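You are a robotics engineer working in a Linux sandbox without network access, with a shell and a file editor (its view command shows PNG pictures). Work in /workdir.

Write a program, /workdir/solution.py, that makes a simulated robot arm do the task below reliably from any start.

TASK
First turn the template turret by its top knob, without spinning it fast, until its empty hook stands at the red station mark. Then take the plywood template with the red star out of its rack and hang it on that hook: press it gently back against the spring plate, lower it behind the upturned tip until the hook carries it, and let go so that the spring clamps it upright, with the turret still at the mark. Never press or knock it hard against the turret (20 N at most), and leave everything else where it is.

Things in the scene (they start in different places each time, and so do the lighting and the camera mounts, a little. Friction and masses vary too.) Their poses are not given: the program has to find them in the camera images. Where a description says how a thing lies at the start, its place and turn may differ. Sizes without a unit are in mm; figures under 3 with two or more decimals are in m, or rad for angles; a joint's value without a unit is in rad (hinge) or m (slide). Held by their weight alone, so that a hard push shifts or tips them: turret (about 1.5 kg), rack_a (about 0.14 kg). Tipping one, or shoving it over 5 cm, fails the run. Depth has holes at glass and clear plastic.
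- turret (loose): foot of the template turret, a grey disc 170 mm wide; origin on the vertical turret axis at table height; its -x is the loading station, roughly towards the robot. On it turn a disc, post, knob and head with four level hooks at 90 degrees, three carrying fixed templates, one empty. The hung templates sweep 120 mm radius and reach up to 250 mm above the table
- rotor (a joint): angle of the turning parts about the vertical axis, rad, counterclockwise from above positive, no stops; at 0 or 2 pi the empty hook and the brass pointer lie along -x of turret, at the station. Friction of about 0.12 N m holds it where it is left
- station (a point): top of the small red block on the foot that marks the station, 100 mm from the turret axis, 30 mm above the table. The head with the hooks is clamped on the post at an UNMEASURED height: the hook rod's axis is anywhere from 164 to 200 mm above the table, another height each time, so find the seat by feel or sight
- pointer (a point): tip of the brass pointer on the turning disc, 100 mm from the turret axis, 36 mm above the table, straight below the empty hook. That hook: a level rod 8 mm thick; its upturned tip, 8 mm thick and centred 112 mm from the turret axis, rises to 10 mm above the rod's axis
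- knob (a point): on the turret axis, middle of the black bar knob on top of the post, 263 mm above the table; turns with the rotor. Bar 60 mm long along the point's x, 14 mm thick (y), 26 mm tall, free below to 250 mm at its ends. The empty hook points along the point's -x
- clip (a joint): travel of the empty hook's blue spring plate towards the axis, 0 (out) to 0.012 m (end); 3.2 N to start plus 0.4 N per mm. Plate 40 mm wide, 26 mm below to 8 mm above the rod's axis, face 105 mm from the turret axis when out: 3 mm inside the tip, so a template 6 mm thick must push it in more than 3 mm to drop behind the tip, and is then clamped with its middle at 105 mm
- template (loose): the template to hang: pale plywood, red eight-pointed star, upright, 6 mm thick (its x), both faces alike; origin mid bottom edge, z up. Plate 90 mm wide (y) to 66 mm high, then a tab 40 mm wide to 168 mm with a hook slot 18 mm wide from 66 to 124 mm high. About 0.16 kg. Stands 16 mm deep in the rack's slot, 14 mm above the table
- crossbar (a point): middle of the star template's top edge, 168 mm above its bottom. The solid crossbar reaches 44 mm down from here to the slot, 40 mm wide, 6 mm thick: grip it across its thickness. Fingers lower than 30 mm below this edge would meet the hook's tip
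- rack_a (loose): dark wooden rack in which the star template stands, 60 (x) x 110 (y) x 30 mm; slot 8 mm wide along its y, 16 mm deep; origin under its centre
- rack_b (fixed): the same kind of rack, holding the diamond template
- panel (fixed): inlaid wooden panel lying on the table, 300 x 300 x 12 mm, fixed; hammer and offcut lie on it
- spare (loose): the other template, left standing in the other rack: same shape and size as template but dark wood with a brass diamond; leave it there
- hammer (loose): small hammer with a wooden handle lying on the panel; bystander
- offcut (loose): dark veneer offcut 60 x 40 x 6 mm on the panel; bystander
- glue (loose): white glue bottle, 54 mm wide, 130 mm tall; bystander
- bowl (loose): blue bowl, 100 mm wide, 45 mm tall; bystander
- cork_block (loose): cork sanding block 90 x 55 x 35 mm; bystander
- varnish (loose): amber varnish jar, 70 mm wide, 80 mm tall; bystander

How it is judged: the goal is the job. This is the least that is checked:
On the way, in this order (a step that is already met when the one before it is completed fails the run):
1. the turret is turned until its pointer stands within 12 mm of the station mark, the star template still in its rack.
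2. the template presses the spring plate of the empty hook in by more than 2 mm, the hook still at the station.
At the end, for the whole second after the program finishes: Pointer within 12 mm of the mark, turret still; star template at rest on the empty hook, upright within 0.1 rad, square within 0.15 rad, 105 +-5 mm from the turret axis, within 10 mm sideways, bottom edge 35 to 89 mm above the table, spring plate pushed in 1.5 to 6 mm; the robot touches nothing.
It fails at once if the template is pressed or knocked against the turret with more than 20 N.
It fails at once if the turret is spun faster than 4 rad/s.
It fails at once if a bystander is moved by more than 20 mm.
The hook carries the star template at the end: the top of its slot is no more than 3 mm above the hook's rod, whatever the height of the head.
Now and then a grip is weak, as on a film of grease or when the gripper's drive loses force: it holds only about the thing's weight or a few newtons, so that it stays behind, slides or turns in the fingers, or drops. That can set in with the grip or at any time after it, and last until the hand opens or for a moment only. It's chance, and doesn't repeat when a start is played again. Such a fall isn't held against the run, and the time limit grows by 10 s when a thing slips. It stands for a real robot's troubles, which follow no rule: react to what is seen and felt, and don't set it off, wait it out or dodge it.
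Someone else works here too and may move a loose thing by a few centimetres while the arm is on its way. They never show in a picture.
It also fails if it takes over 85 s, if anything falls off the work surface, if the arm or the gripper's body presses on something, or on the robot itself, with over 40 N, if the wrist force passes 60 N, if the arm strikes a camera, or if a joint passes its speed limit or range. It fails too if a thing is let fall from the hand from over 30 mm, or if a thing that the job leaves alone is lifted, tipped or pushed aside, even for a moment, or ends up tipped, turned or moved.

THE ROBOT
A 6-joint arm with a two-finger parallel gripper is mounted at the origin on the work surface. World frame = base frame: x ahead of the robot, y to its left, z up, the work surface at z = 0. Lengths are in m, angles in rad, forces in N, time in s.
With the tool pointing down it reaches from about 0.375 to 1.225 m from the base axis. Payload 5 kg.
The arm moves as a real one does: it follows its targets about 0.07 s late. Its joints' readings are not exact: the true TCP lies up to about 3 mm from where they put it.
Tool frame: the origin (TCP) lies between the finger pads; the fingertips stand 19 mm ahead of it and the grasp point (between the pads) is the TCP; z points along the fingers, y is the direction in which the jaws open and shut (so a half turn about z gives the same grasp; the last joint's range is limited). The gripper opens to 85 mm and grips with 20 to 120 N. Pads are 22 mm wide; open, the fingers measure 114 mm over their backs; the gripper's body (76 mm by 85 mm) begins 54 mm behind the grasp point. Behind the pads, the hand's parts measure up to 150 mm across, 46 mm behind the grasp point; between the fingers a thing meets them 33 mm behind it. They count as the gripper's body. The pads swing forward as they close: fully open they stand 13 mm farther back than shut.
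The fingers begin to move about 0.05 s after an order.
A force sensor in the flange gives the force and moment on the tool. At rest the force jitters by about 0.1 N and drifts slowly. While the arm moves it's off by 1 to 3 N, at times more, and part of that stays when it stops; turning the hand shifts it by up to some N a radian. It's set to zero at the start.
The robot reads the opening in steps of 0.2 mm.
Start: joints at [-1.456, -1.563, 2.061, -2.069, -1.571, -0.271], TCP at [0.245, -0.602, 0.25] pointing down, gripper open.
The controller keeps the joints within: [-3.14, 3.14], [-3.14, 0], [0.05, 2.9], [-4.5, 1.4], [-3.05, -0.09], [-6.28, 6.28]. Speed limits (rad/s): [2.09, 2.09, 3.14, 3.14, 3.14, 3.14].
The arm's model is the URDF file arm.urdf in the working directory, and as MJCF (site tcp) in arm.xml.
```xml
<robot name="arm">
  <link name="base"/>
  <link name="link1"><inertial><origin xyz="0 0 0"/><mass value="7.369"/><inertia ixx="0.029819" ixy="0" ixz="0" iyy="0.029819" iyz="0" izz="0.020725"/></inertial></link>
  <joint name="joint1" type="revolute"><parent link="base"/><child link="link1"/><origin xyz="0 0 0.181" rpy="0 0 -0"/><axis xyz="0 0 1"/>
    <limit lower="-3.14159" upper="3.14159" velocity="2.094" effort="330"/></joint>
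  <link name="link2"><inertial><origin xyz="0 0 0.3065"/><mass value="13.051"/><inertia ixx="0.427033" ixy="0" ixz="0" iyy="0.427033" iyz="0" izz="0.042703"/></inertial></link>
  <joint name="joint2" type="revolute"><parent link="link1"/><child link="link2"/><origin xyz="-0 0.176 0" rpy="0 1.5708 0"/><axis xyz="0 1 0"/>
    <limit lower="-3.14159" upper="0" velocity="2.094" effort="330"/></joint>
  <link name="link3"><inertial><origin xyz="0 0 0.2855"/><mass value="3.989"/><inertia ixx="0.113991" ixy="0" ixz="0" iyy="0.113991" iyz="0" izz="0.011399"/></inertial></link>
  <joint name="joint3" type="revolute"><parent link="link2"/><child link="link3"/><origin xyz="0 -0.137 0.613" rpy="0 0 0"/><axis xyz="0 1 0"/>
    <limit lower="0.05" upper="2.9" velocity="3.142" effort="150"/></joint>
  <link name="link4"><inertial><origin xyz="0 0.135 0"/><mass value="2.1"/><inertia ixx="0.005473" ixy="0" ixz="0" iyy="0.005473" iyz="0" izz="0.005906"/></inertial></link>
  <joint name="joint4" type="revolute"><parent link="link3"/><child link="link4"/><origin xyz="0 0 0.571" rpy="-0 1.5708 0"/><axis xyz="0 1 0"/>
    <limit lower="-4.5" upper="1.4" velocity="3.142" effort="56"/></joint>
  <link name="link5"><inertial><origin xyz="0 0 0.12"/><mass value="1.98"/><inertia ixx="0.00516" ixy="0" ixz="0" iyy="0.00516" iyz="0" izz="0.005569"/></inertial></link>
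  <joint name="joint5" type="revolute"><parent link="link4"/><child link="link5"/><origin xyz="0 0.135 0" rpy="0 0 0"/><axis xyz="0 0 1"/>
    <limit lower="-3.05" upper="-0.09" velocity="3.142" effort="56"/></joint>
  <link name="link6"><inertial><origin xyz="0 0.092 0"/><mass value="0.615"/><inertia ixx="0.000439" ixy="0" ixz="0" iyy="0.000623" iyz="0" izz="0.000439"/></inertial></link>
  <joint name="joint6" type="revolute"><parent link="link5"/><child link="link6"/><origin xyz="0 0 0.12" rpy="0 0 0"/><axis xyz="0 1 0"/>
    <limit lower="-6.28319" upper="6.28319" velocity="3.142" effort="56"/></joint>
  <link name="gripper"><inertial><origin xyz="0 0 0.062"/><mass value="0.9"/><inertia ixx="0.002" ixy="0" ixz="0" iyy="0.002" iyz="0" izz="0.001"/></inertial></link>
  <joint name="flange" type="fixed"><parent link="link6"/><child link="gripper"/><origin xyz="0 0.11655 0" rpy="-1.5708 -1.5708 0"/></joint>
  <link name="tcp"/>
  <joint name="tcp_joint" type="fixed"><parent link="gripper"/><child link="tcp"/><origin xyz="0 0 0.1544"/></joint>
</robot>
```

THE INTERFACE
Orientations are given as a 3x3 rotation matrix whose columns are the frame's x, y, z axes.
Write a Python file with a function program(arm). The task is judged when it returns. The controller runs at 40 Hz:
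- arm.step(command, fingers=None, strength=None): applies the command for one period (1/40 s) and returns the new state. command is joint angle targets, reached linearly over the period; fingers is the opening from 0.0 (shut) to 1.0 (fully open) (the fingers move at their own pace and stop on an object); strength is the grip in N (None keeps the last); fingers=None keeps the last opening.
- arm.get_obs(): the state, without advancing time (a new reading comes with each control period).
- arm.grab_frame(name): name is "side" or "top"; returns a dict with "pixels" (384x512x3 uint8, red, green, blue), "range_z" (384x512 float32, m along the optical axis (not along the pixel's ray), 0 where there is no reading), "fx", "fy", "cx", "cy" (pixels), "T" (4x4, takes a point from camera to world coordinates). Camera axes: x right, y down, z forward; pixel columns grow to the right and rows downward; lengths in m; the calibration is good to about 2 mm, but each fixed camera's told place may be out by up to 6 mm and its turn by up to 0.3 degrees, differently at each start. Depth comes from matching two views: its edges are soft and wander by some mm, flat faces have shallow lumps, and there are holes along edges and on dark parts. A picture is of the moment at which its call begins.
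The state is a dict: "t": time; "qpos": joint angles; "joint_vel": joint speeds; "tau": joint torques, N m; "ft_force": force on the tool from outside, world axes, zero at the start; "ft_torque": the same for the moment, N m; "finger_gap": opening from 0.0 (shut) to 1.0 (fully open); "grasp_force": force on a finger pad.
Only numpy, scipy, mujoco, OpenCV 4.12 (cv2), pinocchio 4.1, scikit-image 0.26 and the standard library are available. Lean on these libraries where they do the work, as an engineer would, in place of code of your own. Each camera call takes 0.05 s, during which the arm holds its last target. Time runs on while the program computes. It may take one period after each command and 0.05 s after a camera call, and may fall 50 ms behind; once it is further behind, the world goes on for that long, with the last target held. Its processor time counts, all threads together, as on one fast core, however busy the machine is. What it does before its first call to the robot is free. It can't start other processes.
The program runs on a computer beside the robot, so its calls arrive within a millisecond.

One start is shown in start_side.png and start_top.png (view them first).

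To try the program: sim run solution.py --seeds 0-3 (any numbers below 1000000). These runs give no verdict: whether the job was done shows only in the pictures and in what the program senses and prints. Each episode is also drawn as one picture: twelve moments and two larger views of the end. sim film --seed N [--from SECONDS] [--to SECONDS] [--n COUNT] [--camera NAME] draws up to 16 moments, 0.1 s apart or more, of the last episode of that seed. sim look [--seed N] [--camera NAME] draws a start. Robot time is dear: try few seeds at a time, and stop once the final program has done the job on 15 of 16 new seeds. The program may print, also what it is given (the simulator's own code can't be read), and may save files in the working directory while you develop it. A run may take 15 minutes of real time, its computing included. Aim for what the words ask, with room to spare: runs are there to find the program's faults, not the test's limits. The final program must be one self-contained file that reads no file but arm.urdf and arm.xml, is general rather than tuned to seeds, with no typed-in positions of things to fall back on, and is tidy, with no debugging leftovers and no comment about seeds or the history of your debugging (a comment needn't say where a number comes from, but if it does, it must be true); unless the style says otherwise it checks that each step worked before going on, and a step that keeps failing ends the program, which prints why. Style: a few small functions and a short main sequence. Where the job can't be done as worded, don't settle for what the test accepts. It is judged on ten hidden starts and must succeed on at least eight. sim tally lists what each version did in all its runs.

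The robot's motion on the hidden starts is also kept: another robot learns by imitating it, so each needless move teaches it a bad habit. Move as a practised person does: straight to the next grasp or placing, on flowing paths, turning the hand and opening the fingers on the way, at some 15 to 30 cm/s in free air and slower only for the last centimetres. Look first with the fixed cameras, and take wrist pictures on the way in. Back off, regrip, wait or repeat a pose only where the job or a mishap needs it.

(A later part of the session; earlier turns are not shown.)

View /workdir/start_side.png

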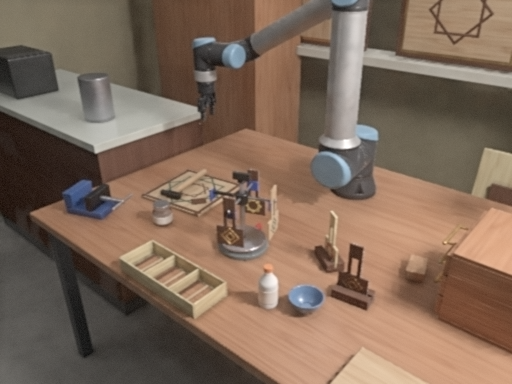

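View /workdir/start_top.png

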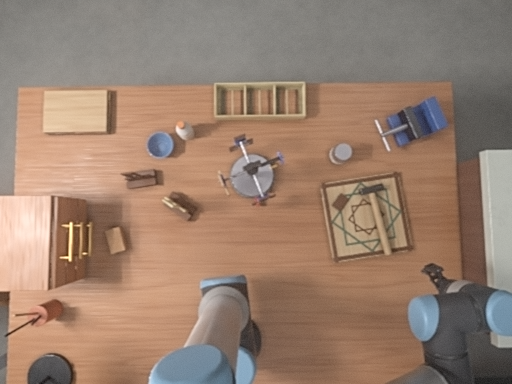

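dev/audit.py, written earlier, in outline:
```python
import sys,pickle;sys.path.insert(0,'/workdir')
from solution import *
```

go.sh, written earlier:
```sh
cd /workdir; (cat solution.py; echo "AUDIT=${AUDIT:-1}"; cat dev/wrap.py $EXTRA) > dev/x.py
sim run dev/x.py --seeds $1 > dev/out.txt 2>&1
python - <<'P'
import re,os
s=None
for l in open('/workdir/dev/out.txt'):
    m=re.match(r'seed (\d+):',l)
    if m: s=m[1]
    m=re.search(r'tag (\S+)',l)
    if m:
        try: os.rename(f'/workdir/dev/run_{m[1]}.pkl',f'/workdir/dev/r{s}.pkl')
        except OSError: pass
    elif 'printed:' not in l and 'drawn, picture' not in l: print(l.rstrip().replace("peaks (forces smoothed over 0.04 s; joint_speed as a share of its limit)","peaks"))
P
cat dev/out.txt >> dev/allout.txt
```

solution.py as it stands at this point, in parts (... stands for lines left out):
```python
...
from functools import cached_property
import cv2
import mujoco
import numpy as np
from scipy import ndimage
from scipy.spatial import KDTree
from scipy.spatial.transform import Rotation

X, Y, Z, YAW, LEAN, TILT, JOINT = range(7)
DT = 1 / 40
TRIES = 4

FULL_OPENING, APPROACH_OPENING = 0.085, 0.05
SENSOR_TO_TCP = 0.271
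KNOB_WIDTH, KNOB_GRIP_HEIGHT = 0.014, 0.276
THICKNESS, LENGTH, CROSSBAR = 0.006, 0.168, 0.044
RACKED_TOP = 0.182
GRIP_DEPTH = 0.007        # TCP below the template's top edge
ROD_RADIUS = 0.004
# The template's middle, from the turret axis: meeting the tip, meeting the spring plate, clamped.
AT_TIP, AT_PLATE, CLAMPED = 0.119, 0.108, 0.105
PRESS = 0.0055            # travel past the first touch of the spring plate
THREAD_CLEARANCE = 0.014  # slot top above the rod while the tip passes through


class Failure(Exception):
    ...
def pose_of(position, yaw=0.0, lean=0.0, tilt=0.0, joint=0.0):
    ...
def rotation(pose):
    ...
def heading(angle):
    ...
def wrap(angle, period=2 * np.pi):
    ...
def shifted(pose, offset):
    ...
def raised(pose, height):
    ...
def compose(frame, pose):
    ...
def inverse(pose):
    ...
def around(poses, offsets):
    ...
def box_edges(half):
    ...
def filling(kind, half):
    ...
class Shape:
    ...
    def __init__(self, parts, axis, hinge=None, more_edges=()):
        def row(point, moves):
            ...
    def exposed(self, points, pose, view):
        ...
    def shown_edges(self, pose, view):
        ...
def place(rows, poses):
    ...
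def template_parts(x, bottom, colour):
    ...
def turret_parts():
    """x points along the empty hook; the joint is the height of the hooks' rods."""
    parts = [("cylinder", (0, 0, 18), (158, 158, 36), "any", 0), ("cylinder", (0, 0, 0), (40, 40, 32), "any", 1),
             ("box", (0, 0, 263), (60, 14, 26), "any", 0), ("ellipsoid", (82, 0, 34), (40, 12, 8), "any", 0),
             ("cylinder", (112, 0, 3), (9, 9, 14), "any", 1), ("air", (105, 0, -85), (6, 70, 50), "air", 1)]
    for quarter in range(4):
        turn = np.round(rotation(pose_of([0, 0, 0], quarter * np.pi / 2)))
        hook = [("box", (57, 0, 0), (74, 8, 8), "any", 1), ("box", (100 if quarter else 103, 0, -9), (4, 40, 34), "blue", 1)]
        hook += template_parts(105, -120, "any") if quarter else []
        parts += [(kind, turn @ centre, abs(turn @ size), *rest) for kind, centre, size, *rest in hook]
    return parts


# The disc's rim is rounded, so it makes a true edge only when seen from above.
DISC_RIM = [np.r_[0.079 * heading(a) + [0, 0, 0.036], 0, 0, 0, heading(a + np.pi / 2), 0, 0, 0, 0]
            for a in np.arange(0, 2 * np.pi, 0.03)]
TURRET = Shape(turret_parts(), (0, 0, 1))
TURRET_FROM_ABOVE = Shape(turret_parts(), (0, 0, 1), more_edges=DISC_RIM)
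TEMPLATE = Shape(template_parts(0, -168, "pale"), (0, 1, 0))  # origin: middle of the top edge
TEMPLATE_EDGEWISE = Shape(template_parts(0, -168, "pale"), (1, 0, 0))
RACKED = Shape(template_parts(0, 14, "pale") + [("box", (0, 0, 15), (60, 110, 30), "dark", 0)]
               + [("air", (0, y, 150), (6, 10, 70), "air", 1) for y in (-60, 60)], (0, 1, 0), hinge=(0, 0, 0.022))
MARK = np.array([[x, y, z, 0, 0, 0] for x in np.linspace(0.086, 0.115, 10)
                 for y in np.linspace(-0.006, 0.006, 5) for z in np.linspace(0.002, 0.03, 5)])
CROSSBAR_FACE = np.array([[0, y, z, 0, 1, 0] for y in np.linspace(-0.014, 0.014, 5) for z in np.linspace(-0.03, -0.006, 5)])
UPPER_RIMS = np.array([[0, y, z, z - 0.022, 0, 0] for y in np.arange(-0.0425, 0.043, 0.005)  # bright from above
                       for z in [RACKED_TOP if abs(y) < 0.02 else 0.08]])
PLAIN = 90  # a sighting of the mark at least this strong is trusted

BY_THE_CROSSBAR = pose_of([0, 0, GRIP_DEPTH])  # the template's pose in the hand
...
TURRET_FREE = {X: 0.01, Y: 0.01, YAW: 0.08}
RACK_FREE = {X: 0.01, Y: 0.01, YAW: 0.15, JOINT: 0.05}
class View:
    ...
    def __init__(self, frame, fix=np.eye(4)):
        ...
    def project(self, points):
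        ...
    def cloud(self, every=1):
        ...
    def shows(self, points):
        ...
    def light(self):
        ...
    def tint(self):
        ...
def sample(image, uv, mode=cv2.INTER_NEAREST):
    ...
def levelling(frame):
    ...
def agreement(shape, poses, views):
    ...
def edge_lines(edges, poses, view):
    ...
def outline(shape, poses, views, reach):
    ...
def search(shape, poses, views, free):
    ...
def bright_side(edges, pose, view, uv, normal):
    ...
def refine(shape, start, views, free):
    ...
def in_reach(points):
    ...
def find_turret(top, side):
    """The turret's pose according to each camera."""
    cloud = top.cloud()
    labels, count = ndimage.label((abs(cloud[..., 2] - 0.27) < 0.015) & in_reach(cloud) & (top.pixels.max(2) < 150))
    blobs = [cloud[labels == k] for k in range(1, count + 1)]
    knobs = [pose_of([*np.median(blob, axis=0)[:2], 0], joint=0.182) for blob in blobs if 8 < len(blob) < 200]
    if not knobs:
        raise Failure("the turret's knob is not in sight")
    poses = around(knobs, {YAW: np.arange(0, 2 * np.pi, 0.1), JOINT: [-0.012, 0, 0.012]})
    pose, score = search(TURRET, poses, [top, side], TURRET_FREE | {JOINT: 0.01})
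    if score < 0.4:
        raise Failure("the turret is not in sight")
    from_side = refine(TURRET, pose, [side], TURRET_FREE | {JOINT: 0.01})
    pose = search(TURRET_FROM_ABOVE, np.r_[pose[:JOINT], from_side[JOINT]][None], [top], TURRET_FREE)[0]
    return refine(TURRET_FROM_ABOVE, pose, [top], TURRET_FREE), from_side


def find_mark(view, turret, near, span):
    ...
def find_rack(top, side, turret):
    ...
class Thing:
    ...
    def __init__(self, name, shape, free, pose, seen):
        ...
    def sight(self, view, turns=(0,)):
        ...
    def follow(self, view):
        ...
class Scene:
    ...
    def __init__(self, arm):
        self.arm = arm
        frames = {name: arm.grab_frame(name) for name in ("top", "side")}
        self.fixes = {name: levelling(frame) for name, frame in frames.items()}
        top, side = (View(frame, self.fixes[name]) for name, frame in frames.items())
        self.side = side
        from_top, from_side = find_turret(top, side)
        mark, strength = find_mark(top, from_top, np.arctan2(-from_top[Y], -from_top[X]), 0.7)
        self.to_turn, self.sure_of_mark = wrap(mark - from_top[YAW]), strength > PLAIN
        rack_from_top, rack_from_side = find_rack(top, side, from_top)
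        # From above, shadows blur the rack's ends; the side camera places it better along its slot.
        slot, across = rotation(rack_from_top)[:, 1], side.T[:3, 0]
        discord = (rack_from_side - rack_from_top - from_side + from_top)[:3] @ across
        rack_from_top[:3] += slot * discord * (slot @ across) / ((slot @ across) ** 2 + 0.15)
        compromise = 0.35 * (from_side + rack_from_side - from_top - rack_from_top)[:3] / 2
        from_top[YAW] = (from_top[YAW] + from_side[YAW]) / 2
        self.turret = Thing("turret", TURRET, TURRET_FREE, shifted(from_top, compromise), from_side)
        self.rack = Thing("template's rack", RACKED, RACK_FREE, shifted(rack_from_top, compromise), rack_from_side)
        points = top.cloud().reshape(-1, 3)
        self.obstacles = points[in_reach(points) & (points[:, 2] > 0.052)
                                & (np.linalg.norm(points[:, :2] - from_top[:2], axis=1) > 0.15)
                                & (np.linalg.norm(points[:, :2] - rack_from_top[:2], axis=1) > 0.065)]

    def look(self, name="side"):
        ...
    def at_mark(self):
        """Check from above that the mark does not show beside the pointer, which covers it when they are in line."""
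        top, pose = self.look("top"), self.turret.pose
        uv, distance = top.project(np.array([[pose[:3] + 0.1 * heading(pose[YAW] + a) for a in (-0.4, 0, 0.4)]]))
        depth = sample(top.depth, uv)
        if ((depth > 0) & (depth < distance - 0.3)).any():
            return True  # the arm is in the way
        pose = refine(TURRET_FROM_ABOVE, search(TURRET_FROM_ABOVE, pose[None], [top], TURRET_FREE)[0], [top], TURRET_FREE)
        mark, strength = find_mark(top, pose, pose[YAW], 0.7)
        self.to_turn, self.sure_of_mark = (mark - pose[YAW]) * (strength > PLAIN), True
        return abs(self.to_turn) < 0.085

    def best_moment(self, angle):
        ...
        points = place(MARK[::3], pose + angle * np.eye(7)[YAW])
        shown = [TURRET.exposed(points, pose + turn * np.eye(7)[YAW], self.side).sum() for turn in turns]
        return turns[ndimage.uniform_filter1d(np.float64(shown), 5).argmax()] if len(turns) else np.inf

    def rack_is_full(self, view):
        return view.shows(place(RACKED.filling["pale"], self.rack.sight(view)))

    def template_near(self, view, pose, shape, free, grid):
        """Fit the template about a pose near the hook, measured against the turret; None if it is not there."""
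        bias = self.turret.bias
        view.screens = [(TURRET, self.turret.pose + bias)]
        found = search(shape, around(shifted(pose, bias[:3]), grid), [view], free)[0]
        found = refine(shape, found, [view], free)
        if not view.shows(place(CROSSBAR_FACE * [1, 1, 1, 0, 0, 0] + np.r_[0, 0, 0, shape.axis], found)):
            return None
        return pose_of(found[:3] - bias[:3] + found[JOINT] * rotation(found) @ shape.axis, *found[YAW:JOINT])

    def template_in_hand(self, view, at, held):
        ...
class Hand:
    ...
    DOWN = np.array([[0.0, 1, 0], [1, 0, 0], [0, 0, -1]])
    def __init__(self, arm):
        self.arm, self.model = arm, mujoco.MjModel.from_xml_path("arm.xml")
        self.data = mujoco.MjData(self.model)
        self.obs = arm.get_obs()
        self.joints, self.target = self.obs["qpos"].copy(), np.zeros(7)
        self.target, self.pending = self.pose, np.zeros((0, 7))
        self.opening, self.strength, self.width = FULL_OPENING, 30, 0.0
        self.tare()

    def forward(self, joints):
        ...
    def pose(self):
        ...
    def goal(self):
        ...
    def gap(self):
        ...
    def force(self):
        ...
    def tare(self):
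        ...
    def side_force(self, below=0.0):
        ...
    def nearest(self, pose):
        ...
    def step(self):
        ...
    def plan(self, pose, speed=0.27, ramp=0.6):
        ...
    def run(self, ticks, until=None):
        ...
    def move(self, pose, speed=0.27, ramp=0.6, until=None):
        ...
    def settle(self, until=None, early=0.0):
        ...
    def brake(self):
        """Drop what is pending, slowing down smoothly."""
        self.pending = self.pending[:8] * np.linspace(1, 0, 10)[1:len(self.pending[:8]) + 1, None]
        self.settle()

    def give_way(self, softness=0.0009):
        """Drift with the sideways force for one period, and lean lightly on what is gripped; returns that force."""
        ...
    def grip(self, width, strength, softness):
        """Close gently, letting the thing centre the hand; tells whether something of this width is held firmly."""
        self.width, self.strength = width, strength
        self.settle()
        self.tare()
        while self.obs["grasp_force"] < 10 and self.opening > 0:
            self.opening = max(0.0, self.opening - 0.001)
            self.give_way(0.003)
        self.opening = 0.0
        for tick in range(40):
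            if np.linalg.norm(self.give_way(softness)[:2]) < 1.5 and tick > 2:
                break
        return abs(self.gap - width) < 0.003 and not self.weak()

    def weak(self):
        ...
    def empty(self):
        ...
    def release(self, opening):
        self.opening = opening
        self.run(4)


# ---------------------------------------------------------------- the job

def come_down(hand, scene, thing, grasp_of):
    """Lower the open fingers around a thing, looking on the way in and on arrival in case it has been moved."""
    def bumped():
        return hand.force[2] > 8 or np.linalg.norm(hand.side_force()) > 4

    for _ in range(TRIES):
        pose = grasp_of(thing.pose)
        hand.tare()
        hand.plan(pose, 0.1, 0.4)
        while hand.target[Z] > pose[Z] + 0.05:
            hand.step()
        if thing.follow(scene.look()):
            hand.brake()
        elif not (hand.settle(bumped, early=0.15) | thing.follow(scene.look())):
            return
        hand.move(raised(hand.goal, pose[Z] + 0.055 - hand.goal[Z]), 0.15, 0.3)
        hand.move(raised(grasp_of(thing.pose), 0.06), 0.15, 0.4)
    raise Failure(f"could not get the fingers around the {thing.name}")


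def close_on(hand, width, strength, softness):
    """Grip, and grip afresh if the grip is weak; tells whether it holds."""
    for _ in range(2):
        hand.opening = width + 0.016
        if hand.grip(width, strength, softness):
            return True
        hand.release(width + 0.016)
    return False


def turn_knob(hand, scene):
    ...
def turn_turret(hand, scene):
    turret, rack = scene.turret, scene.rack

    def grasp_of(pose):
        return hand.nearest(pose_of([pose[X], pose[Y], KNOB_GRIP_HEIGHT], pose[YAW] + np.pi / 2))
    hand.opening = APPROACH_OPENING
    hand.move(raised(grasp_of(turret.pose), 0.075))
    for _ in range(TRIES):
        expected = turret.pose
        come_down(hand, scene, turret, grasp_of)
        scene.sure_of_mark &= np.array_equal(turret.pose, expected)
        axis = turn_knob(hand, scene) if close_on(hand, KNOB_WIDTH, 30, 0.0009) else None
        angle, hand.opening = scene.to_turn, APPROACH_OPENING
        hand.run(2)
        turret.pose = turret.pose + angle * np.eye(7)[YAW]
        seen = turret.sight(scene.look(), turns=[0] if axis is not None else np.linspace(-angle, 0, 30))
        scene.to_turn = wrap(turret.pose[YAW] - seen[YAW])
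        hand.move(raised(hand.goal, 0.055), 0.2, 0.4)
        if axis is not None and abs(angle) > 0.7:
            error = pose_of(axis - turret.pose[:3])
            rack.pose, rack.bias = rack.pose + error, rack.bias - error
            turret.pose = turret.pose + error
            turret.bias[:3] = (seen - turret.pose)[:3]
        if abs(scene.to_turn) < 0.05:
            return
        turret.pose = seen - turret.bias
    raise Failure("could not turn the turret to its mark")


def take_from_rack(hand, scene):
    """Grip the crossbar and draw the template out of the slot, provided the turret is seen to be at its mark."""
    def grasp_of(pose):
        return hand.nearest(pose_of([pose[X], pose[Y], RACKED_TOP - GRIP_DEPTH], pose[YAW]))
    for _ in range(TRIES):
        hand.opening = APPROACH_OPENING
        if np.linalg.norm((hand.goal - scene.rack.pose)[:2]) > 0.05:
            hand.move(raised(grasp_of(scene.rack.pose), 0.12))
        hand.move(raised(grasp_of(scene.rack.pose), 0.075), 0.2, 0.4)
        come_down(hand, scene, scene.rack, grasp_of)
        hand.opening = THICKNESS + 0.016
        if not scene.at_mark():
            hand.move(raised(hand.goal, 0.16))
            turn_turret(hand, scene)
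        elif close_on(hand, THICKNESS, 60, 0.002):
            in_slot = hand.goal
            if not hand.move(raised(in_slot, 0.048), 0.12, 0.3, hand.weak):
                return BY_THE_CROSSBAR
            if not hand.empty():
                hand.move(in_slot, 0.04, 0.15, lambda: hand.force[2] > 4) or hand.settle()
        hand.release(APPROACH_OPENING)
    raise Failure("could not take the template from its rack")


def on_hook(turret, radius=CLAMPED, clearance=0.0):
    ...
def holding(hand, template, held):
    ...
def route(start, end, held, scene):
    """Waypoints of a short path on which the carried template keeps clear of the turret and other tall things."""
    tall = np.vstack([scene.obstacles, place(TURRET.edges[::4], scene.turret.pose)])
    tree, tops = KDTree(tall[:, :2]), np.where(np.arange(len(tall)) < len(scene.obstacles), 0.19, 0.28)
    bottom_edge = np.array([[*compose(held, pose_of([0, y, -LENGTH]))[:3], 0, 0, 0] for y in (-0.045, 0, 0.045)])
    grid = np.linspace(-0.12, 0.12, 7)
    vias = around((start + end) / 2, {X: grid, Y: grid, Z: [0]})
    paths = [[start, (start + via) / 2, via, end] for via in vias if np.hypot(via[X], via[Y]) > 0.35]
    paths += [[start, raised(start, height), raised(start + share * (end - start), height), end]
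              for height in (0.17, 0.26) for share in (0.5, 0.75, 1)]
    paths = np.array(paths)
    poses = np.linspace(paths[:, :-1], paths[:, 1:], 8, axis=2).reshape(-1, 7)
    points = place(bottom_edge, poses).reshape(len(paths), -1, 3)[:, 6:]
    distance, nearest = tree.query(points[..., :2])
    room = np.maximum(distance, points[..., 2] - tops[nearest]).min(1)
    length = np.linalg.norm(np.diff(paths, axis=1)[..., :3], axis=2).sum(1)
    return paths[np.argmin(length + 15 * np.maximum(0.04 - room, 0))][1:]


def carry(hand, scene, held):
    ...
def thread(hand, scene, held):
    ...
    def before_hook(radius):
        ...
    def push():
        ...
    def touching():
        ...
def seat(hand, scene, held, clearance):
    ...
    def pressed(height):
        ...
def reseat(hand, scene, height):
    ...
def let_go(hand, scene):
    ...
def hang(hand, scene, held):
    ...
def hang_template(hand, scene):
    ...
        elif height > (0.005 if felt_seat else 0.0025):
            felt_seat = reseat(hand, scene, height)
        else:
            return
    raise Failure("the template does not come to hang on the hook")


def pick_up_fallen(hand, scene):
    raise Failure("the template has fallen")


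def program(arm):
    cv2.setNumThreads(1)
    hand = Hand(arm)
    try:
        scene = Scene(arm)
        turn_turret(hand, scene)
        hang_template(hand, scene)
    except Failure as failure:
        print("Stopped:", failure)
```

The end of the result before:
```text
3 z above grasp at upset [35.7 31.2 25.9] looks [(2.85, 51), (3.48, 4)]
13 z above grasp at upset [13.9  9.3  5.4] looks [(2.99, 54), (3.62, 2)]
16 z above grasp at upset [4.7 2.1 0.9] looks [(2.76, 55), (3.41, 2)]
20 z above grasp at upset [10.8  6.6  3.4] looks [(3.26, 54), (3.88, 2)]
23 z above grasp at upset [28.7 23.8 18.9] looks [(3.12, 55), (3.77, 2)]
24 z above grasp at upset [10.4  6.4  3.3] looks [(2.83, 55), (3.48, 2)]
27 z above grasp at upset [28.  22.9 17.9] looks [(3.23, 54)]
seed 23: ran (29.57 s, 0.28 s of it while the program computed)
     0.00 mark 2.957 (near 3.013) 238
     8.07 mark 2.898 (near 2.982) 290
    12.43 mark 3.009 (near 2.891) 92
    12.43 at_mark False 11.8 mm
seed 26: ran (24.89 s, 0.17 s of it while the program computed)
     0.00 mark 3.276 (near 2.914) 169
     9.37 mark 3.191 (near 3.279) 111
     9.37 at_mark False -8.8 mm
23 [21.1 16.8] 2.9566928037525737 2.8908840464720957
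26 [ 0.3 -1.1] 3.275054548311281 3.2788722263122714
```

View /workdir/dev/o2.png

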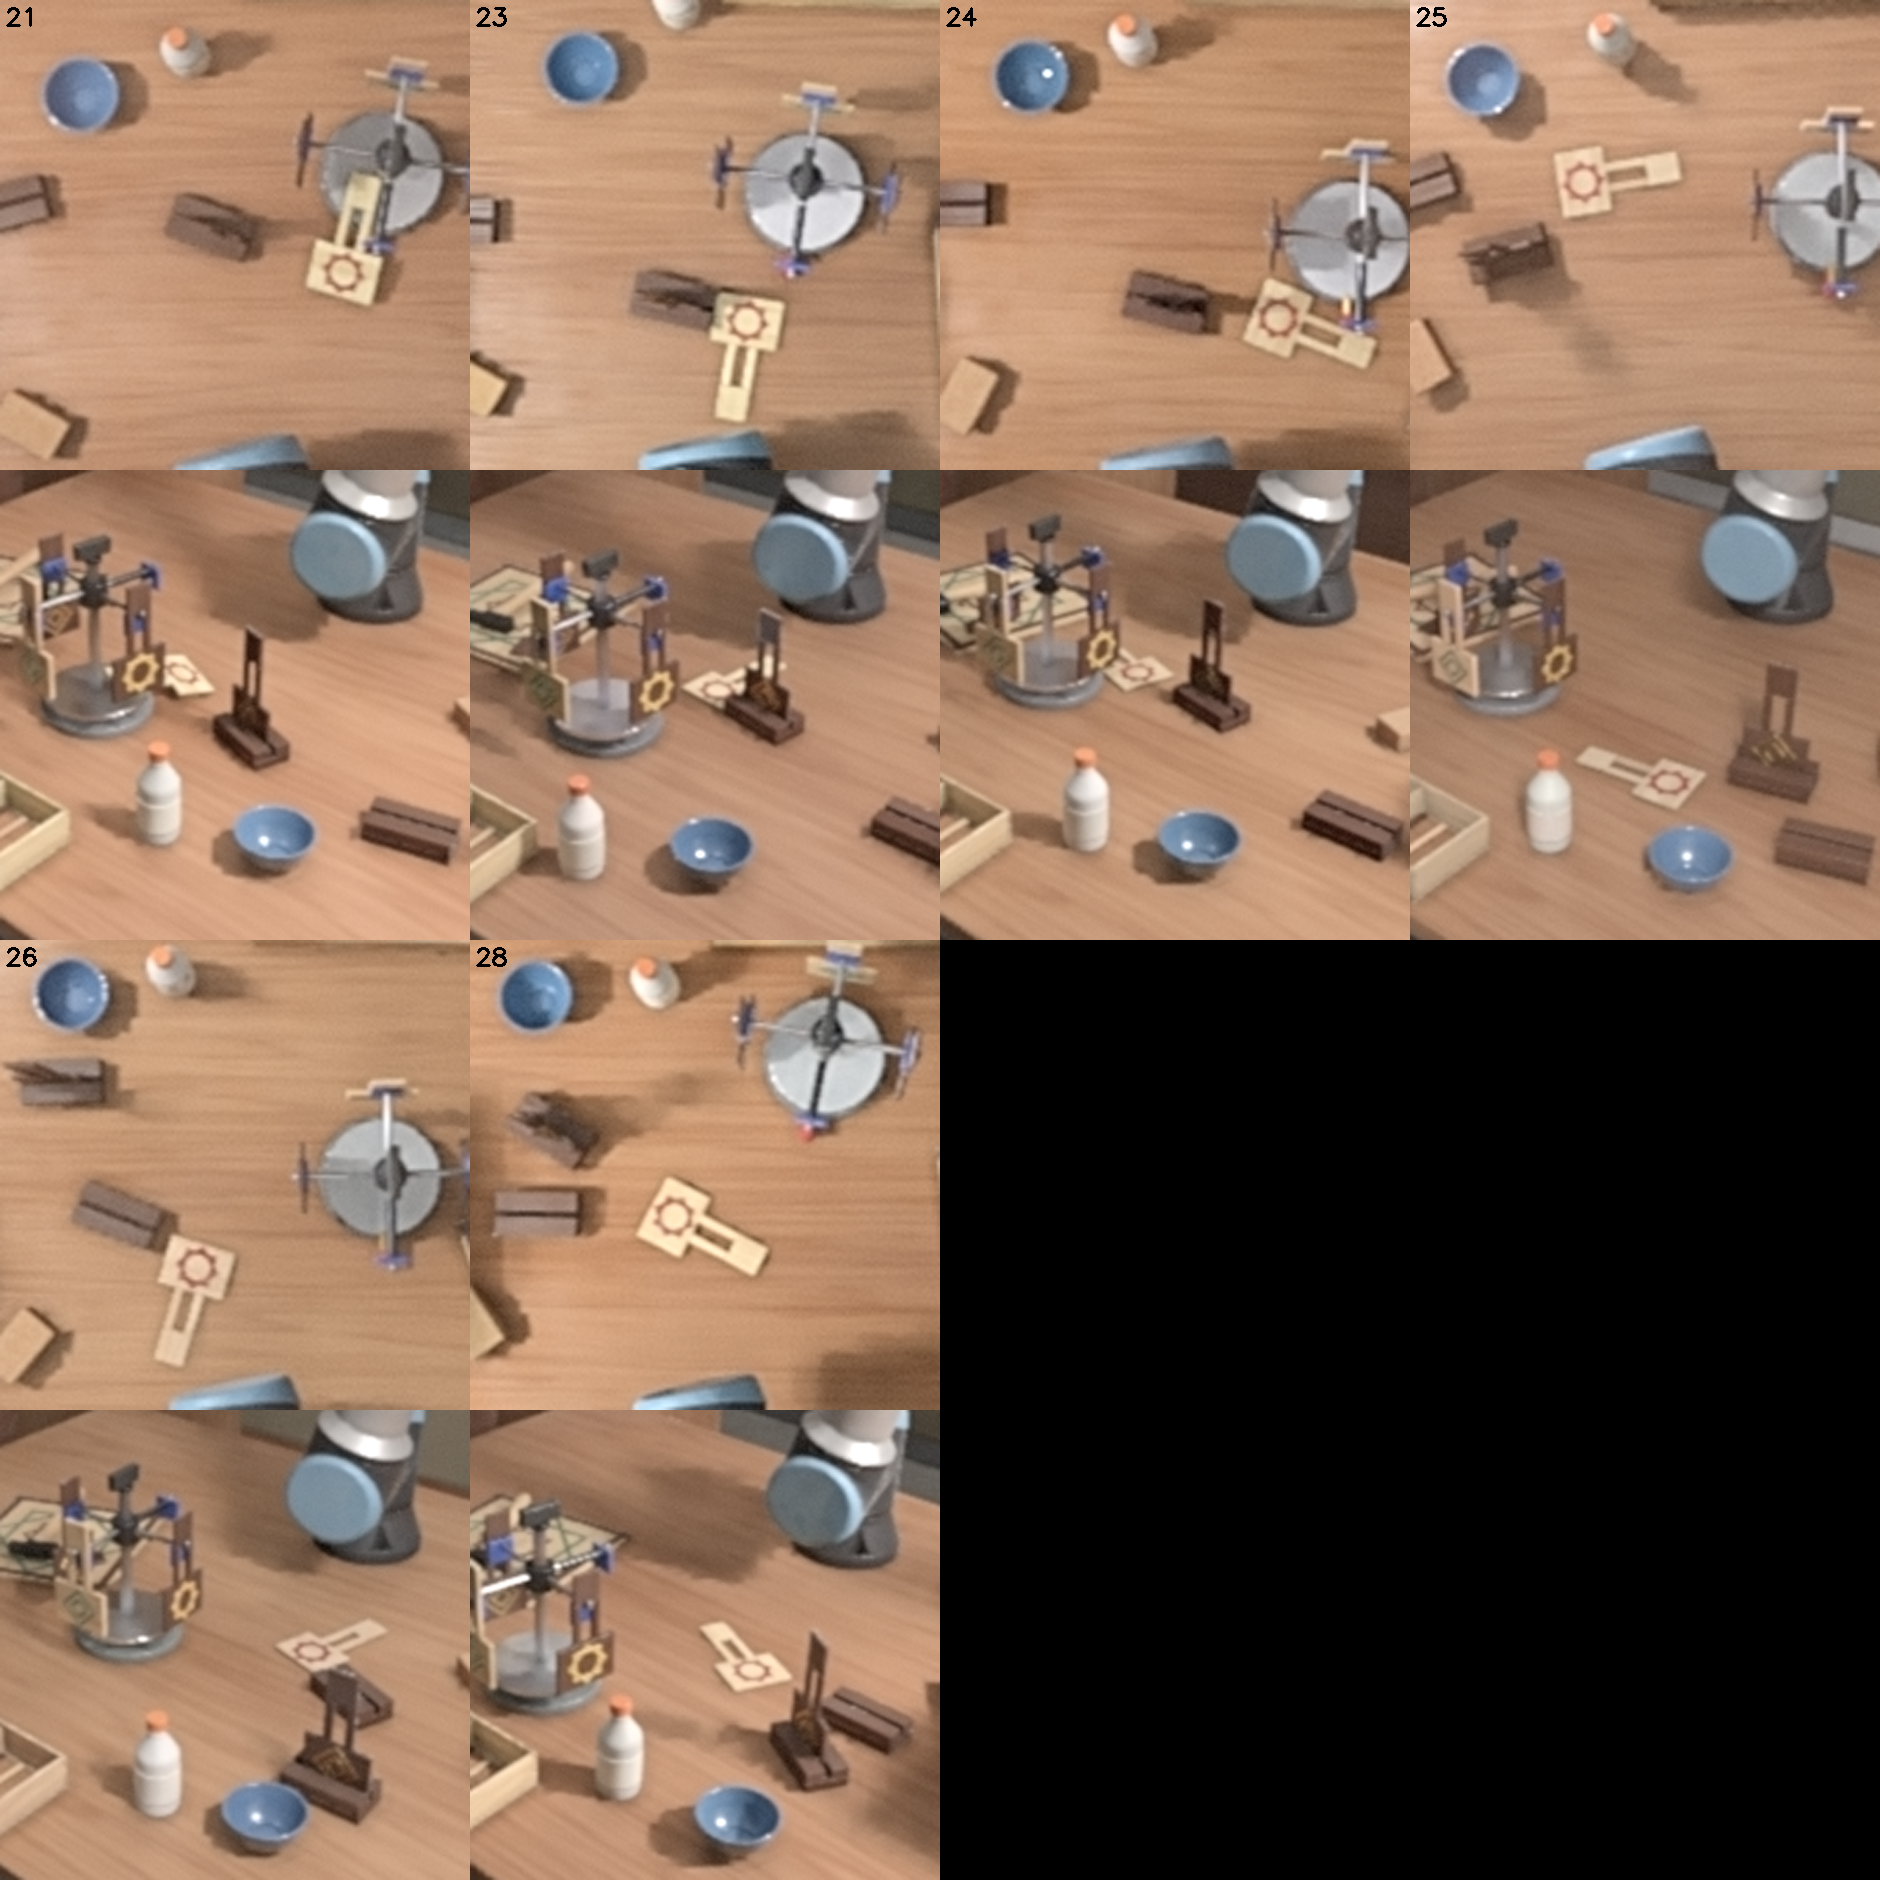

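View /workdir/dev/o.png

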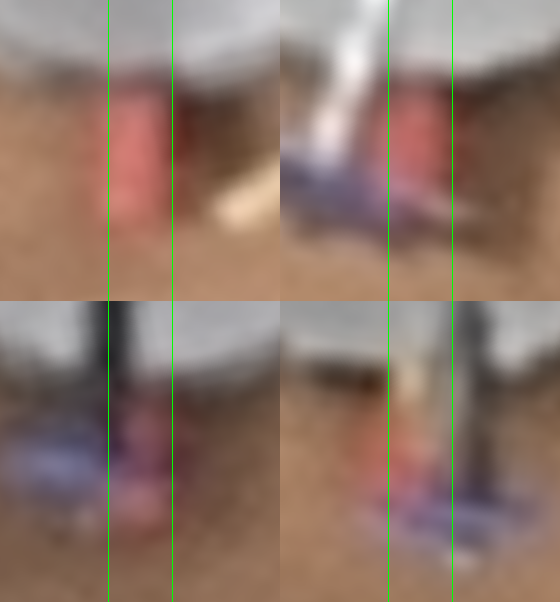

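```bash
cd /workdir; python - <<'E'
import pickle,cv2,numpy as np
for n in('top','side'):
  for s in range(4):
    p=pickle.load(open(f'dev/s{s}.pkl','rb'))[0][n]['pixels'].astype('f4');y,cr,cb=cv2.split(cv2.cvtColor(p/255,cv2.COLOR_RGB2YCrCb))
    out=[]
    for ax in(1,0):
        a=np.gradient(cv2.GaussianBlur(y,(0,0),1.5),axis=ax);b=np.gradient(cr,axis=ax)
        c=[(abs(a)*abs(np.roll(b,-k,ax)))[20:-20,20:-20].sum() for k in(-1,0,1)];out.append(round(.5*(c[0]-c[2])/(c[0]-2*c[1]+c[2]),2))
    print(n,out)
E
cat > dev/mk4.py <<'E'
import sys,pickle;sys.path.insert(0,'dev')
from audit import *
import solution
rows=[]
for s in list(range(1,27))+[28]:
    R=pickle.load(open(f'dev/r{s}.pkl','rb'));N=R['notes'];F=R['frames']
    top,side=[View(f,N['fixes'][n]) for n,o,f in F[:2]];pt,ps=find_turret(top,side);m0,s0=find_mark(top,pt,3.14,.7);m1,s1=find_mark(side,ps,m0,.4)
    if min(s0,s1)<55: continue
    best=[]
    for dz in(-.006,-.003,0,.003,.006):
        side.T[2,3]+=dz;best.append(find_mark(side,ps,m0,.4));side.T[2,3]-=dz
    k=np.argmax([b[1] for b in best]);print(s,'%.0f %.0f  fixed %+.1f  free %+.1f k=%d'%(s0,s1,(m1-m0)*100,(best[k][0]-m0)*100,k))
E
python dev/mk4.py
```

```text
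top [np.float32(-0.15), np.float32(-0.03)]
top [np.float32(-0.02), np.float32(-0.19)]
top [np.float32(-0.12), np.float32(-0.14)]
top [np.float32(-0.04), np.float32(-0.13)]
side [np.float32(0.1), np.float32(-0.12)]
side [np.float32(-0.11), np.float32(0.06)]
side [np.float32(0.14), np.float32(-0.13)]
side [np.float32(0.0), np.float32(-0.07)]
1 254 61  fixed -3.9  free -5.1 k=1
5 146 189  fixed -7.0  free -10.1 k=0
6 171 312  fixed -4.2  free -5.9 k=1
7 328 412  fixed -3.9  free -6.2 k=1
8 59 167  fixed -0.6  free -1.8 k=1
9 219 122  fixed -1.2  free -3.1 k=0
12 239 292  fixed -0.6  free -4.0 k=0
13 89 149  fixed -7.6  free -11.3 k=0
14 276 211  fixed -3.1  free -2.2 k=3
16 231 184  fixed -0.7  free -3.8 k=0
18 188 374  fixed -5.6  free -5.6 k=2
19 176 170  fixed -2.6  free -2.6 k=2
22 160 130  fixed -2.4  free -4.3 k=0
23 239 287  fixed -3.1  free -6.0 k=1
24 149 97  fixed +0.8  free -2.0 k=1
25 285 203  fixed -4.4  free -7.1 k=0
26 168 181  fixed -3.9  free -3.9 k=2
28 170 447  fixed -2.6  free -7.3 k=0
```

```bash
cd /workdir; python - <<'E'
s=open('solution.py').read()
def rep(a,b):
    global s
    assert a in s,a
    s=s.replace(a,b)
rep("np.linspace(0.086, 0.115, 10)","np.linspace(0.087, 0.119, 11)")
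rep("        expected = turret.pose\n","")
rep("        scene.sure_of_mark &= np.array_equal(turret.pose, expected)\n","")
rep("abs(self.to_turn) < 0.085","abs(self.to_turn) < 0.1")
rep('''    from_side = refine(TURRET, pose, [side], TURRET_FREE | {JOINT: 0.01})
''','''    from_side = refine(TURRET, pose, [side], TURRET_FREE | {JOINT: 0.01})
    from_side[JOINT] = np.clip(from_side[JOINT], *ROD_HEIGHTS)
    from_side = refine(TURRET, search(TURRET, from_side[None], [side], TURRET_FREE)[0], [side], TURRET_FREE)
''')
rep("ROD_RADIUS = 0.004\n","ROD_RADIUS, ROD_HEIGHTS = 0.004, (0.164, 0.2)\n")
rep("joint=0.182","joint=np.mean(ROD_HEIGHTS)")
a=s.index('def come_down'); b=s.index('def close_on')
s=s[:a]+'''def come_down(hand, scene, thing, grasp_of):
    """Lower the open fingers around a thing, looking on the way in and on arrival in case it has been moved."""
    def bumped():
        return hand.force[2] > 6 or np.linalg.norm(hand.side_force()) > 4

    for _ in range(TRIES):
        pose = grasp_of(thing.pose)
        hand.move(raised(pose, 0.024), 0.14, 0.4)
        hand.plan(pose, 0.04, 0.4)
        while hand.target[Z] > pose[Z] + 0.032:
            hand.step()
        hand.tare()
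        if thing.follow(scene.look()):
            hand.brake()
        elif hand.settle(bumped, early=0.15):
            hand.move(raised(hand.goal, 0.01), 0.1, 0.1)
            thing.follow(scene.look())
        elif not thing.follow(scene.look()):
            return
        hand.move(raised(hand.goal, pose[Z] + 0.035 - hand.goal[Z]), 0.12, 0.3)
        hand.move(raised(grasp_of(thing.pose), 0.04), 0.12, 0.3)
    raise Failure(f"could not get the fingers around the {thing.name}")


'''+s[b:]
rep("    hand.opening = APPROACH_OPENING\n    hand.move(raised(grasp_of(turret.pose), 0.075))\n    for _ in range(TRIES):\n","    hand.move(raised(grasp_of(turret.pose), 0.075))\n    for _ in range(TRIES):\n        hand.opening = FULL_OPENING\n")
rep('''        self.settle()
        self.tare()
''','''        self.settle()
        self.run(20, lambda: self.gap < self.opening + 0.008)
        self.tare()
''')
rep("        hand.move(raised(grasp_of(scene.rack.pose), 0.075), 0.2, 0.4)\n","        hand.move(raised(grasp_of(scene.rack.pose), 0.06), 0.2, 0.4)\n")
rep('''            rack.pose, rack.bias = rack.pose + error, rack.bias - error
''','''            rack.pose, rack.bias = rack.pose + error, rack.bias - error
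            scene.fixes["top"][:3, 3] += error[:3]
''')
rep('''        points = top.cloud().reshape(-1, 3)
''','''        self.fixes["top"][:3, 3] += compromise
        self.pale_at_first, points = top.tint["pale"], top.cloud().reshape(-1, 3)
''')
rep('''    def template_near''','''    def find_fallen(self):
        """The pose of the template lying on the table, found as a pale patch that was not there at first."""
        top = self.look("top")
        cloud = top.cloud()
        labels, _ = ndimage.label((top.tint["pale"] > 0.5) & (self.pale_at_first < 0.5) & (cloud[..., 2] < 0.06) & in_reach(cloud))
        sizes = np.bincount(labels.ravel(), minlength=2)[1:]
        if sizes.max() < 100:
            raise Failure("the template has fallen out of sight")
        middle = [*cloud[labels == sizes.argmax() + 1].mean(0)[:2], THICKNESS / 2]
        poses = [pose_of(middle + 0.1 * heading(yaw), yaw, np.pi / 2) for yaw in np.arange(0, 2 * np.pi, 0.1)]
        grid, free = np.arange(-0.02, 0.021, 0.01), {X: 0.008, Y: 0.008, YAW: 0.06}
        return refine(TEMPLATE, search(TEMPLATE, around(poses, {X: grid, Y: grid}), [top], free)[0], [top], free)

    def tall_things(self):
        """Points of what a carried template or a low hand can run into, and the height that clears each."""
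        points = np.vstack([self.obstacles, place(TURRET.edges[::4], self.turret.pose)])
        return KDTree(points[:, :2]), np.where(np.arange(len(points)) < len(self.obstacles), 0.19, 0.28)

    def template_near''')
rep('''    tall = np.vstack([scene.obstacles, place(TURRET.edges[::4], scene.turret.pose)])
    tree, tops = KDTree(tall[:, :2]), np.where(np.arange(len(tall)) < len(scene.obstacles), 0.19, 0.28)
''','''    tree, tops = scene.tall_things()
''')
rep("        self.target, self.pending = self.pose, np.zeros((0, 7))\n","        self.target, self.pending = self.pose, np.zeros((0, 7))\n        self.start = self.target\n")
a=s.index('def pick_up_fallen'); b=s.index('def program')
s=s[:a]+'''def pick_up_fallen(hand, scene):
    """Pinch the edges of the lying template's crossbar so lightly that it swings upright as the hand rises."""
    hand.move(pose_of([*hand.goal[:2], 0.34], hand.goal[YAW]))
    hand.move(pose_of([*hand.start[:2], 0.34], hand.goal[YAW]))
    hand.settle()
    lying = scene.find_fallen()
    along = heading(lying[YAW])
    pinch = lying[:3] - PINCH_DEPTH * along
    if np.linalg.norm(pinch) < 0.33 or scene.tall_things()[0].query(pinch[:2])[0] < 0.075:
        raise Failure("the template has fallen where the hand has no room")
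    pose = hand.nearest(pose_of(pinch + [0, 0, FINGERTIP], lying[YAW] + np.pi / 2))
    hand.opening = TAB_WIDTH + 0.016
    hand.move(raised(pose, 0.32))
    hand.move(raised(pose, 0.012), 0.2)
    hand.settle(early=0.1)
    hand.tare()
    hand.move(raised(pose, -0.02), 0.012, 0.2, lambda: hand.force[2] > 4)
    hand.move(raised(hand.pose, 0.003), 0.02, 0.1)
    hand.grip(TAB_WIDTH, 20, 0.002)
    hand.opening, radius = hand.gap + 0.0005, LENGTH - PINCH_DEPTH

    def pinch_lightly():
        hand.opening += 2e-5 * np.clip(hand.obs["grasp_force"] - PINCH_FORCE, -3, 3)
    hand.run(25, pinch_lightly)
    foot = shifted(hand.goal, -radius * along)
    for angle in np.linspace(0, np.pi / 2, 9)[1:]:
        hand.move(shifted(foot, radius * (np.cos(angle) * along + [0, 0, np.sin(angle)])), 0.1, 0.4, pinch_lightly)
    hand.settle(pinch_lightly)
    hand.opening, hand.strength = 0.0, 100
    hand.run(6)
    held = compose(inverse(hand.pose), pose_of(hand.pose[:3] + [0, 0, PINCH_DEPTH - FINGERTIP + 0.003], lying[YAW]))
    hand.move(raised(hand.goal, 0.06), 0.15, 0.4)
    return held


'''+s[b:]
rep("THICKNESS, LENGTH, CROSSBAR = 0.006, 0.168, 0.044\n","THICKNESS, LENGTH, CROSSBAR, TAB_WIDTH = 0.006, 0.168, 0.044, 0.04\nPINCH_DEPTH, PINCH_FORCE = 0.018, 2.5  # for a template picked off the table\n")
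rep("SENSOR_TO_TCP = 0.271\n","SENSOR_TO_TCP, FINGERTIP = 0.271, 0.019\n")
open('solution.py','w').write(s)
E
EXTRA=dev/drop.py bash dev/go.sh 25,28,27 | grep -v "route\|axis-est\|audit\|END"; python dev/plot.py 25:20:40 27:2:8
```

View /workdir/dev/o.png

```text
seed 25: ran (39.43 s, 0.17 s of it while the program computed)
  peaks: {'wrist_N': 20.91, 'joint_speed': 0.61}
     0.00 mark 3.091 (near 2.827) 281
    turret [ 532.1 -170.  4083.   175.4] bias [1.5 5.2 1.4 0. ] turn -0.99 rack [582.3 403.7 313.8   3.7] bias [ 0.7  5.  -6.2 -8.1]
     4.75 grip True gap 13.1 F 31
     6.15 sight turret [-1.5 -0.6 -1.7  0. ]
    10.18 mark 3.031 (near 3.100) 64
    10.18 at_mark True -0.0 mm
    11.05 grip True gap 4.7 F 59
    forced drop at 12.60
    14.03 template_near None
    14.03 sight template's rack [ 1.3 -2.2 37.3 43.5]
    25.60 grip True gap 39.1 F 20
    31.82 template_near [ 13.3  -0.   -0.6 105.5  -0. ]
    33.10 thread True radius 119.1
    35.12 seat True dz -3.1 [-5.2  1.   7.4]
    36.02 template_near [ 0.  -0.2 -1.4  0.   0. ]
seed 28: ran (38.53 s, 0.12 s of it while the program computed)
  peaks: {'wrist_N': 48.06, 'joint_speed': 0.65}
     0.00 mark 2.941 (near 3.023) 167
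    turret [ 667.9  -79.  4127.7  181.8] bias [5.9 3.3 6.  0. ] turn -1.18 rack [447.7 306.5  -9.1   1.2] bias [  1.9  -1.2 -17.9  -1.4]
     5.28 grip True gap 13.1 F 31
    10.30 mark 2.911 (near 2.950) 107
    10.30 at_mark True -4.0 mm
    11.18 grip True gap 4.7 F 59
    forced drop at 12.49
    13.93 template_near None
    13.93 sight template's rack [  0.9   4.4  20.4 -35.7]
    24.85 grip True gap 39.1 F 20
    30.27 template_near [11.   0.  -1.7 61.4  0. ]
    31.85 thread True radius 94.2
    33.83 seat True dz -2.8 [-4.   1.2  6.3]
    34.73 template_near [ 0.  -2.4 -0.2  0.   0. ]
    force drops [(28.6, 82.4, 35.7), (28.6, 34.1, 37.6), (28.7, 13.7, 38.9), (28.7, 99.9, 35.0)]
seed 27: ran (22.29 s, 0.17 s of it while the program computed)
  peaks: {'wrist_N': 6.62, 'joint_speed': 0.51}; upsets: ['turret was moved 32 mm at 3.5 s']
     0.00 mark 3.073 (near 3.055) 90
    turret [ 619.   -55.3 1681.9  193.8] bias [-3.9 -2.6 -3.1  0. ] turn 1.39 rack [476.2 294.6   6.4 -12.9] bias [-4.5 -1.8  4.4 -9.6]
     4.09 sight turret [-27.1  18.3   5.4   0. ]
     6.94 grip True gap 13.1 F 31
     7.74 mark 3.043 (near 3.076) 348
     8.67 sight turret [ 1.8 -0.2 -8.3  0. ]
    11.84 mark 3.087 (near 3.045) 46
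    11.84 at_mark True 0.0 mm
    12.89 grip True gap 4.7 F 59
    forced drop at 15.20
    15.09 template_near [ 0.  -5.4  3.7  0.  10.9]
    15.09 template_near [-0.   0.9 -0.3  0.  -0. ]
    15.49 thread False radius 138.1
    16.39 template_near None
    16.39 sight template's rack [  0.3  -2.5  23.9 -67.5]
    Stopped: the template has fallen where the hand has no room
3 run
```

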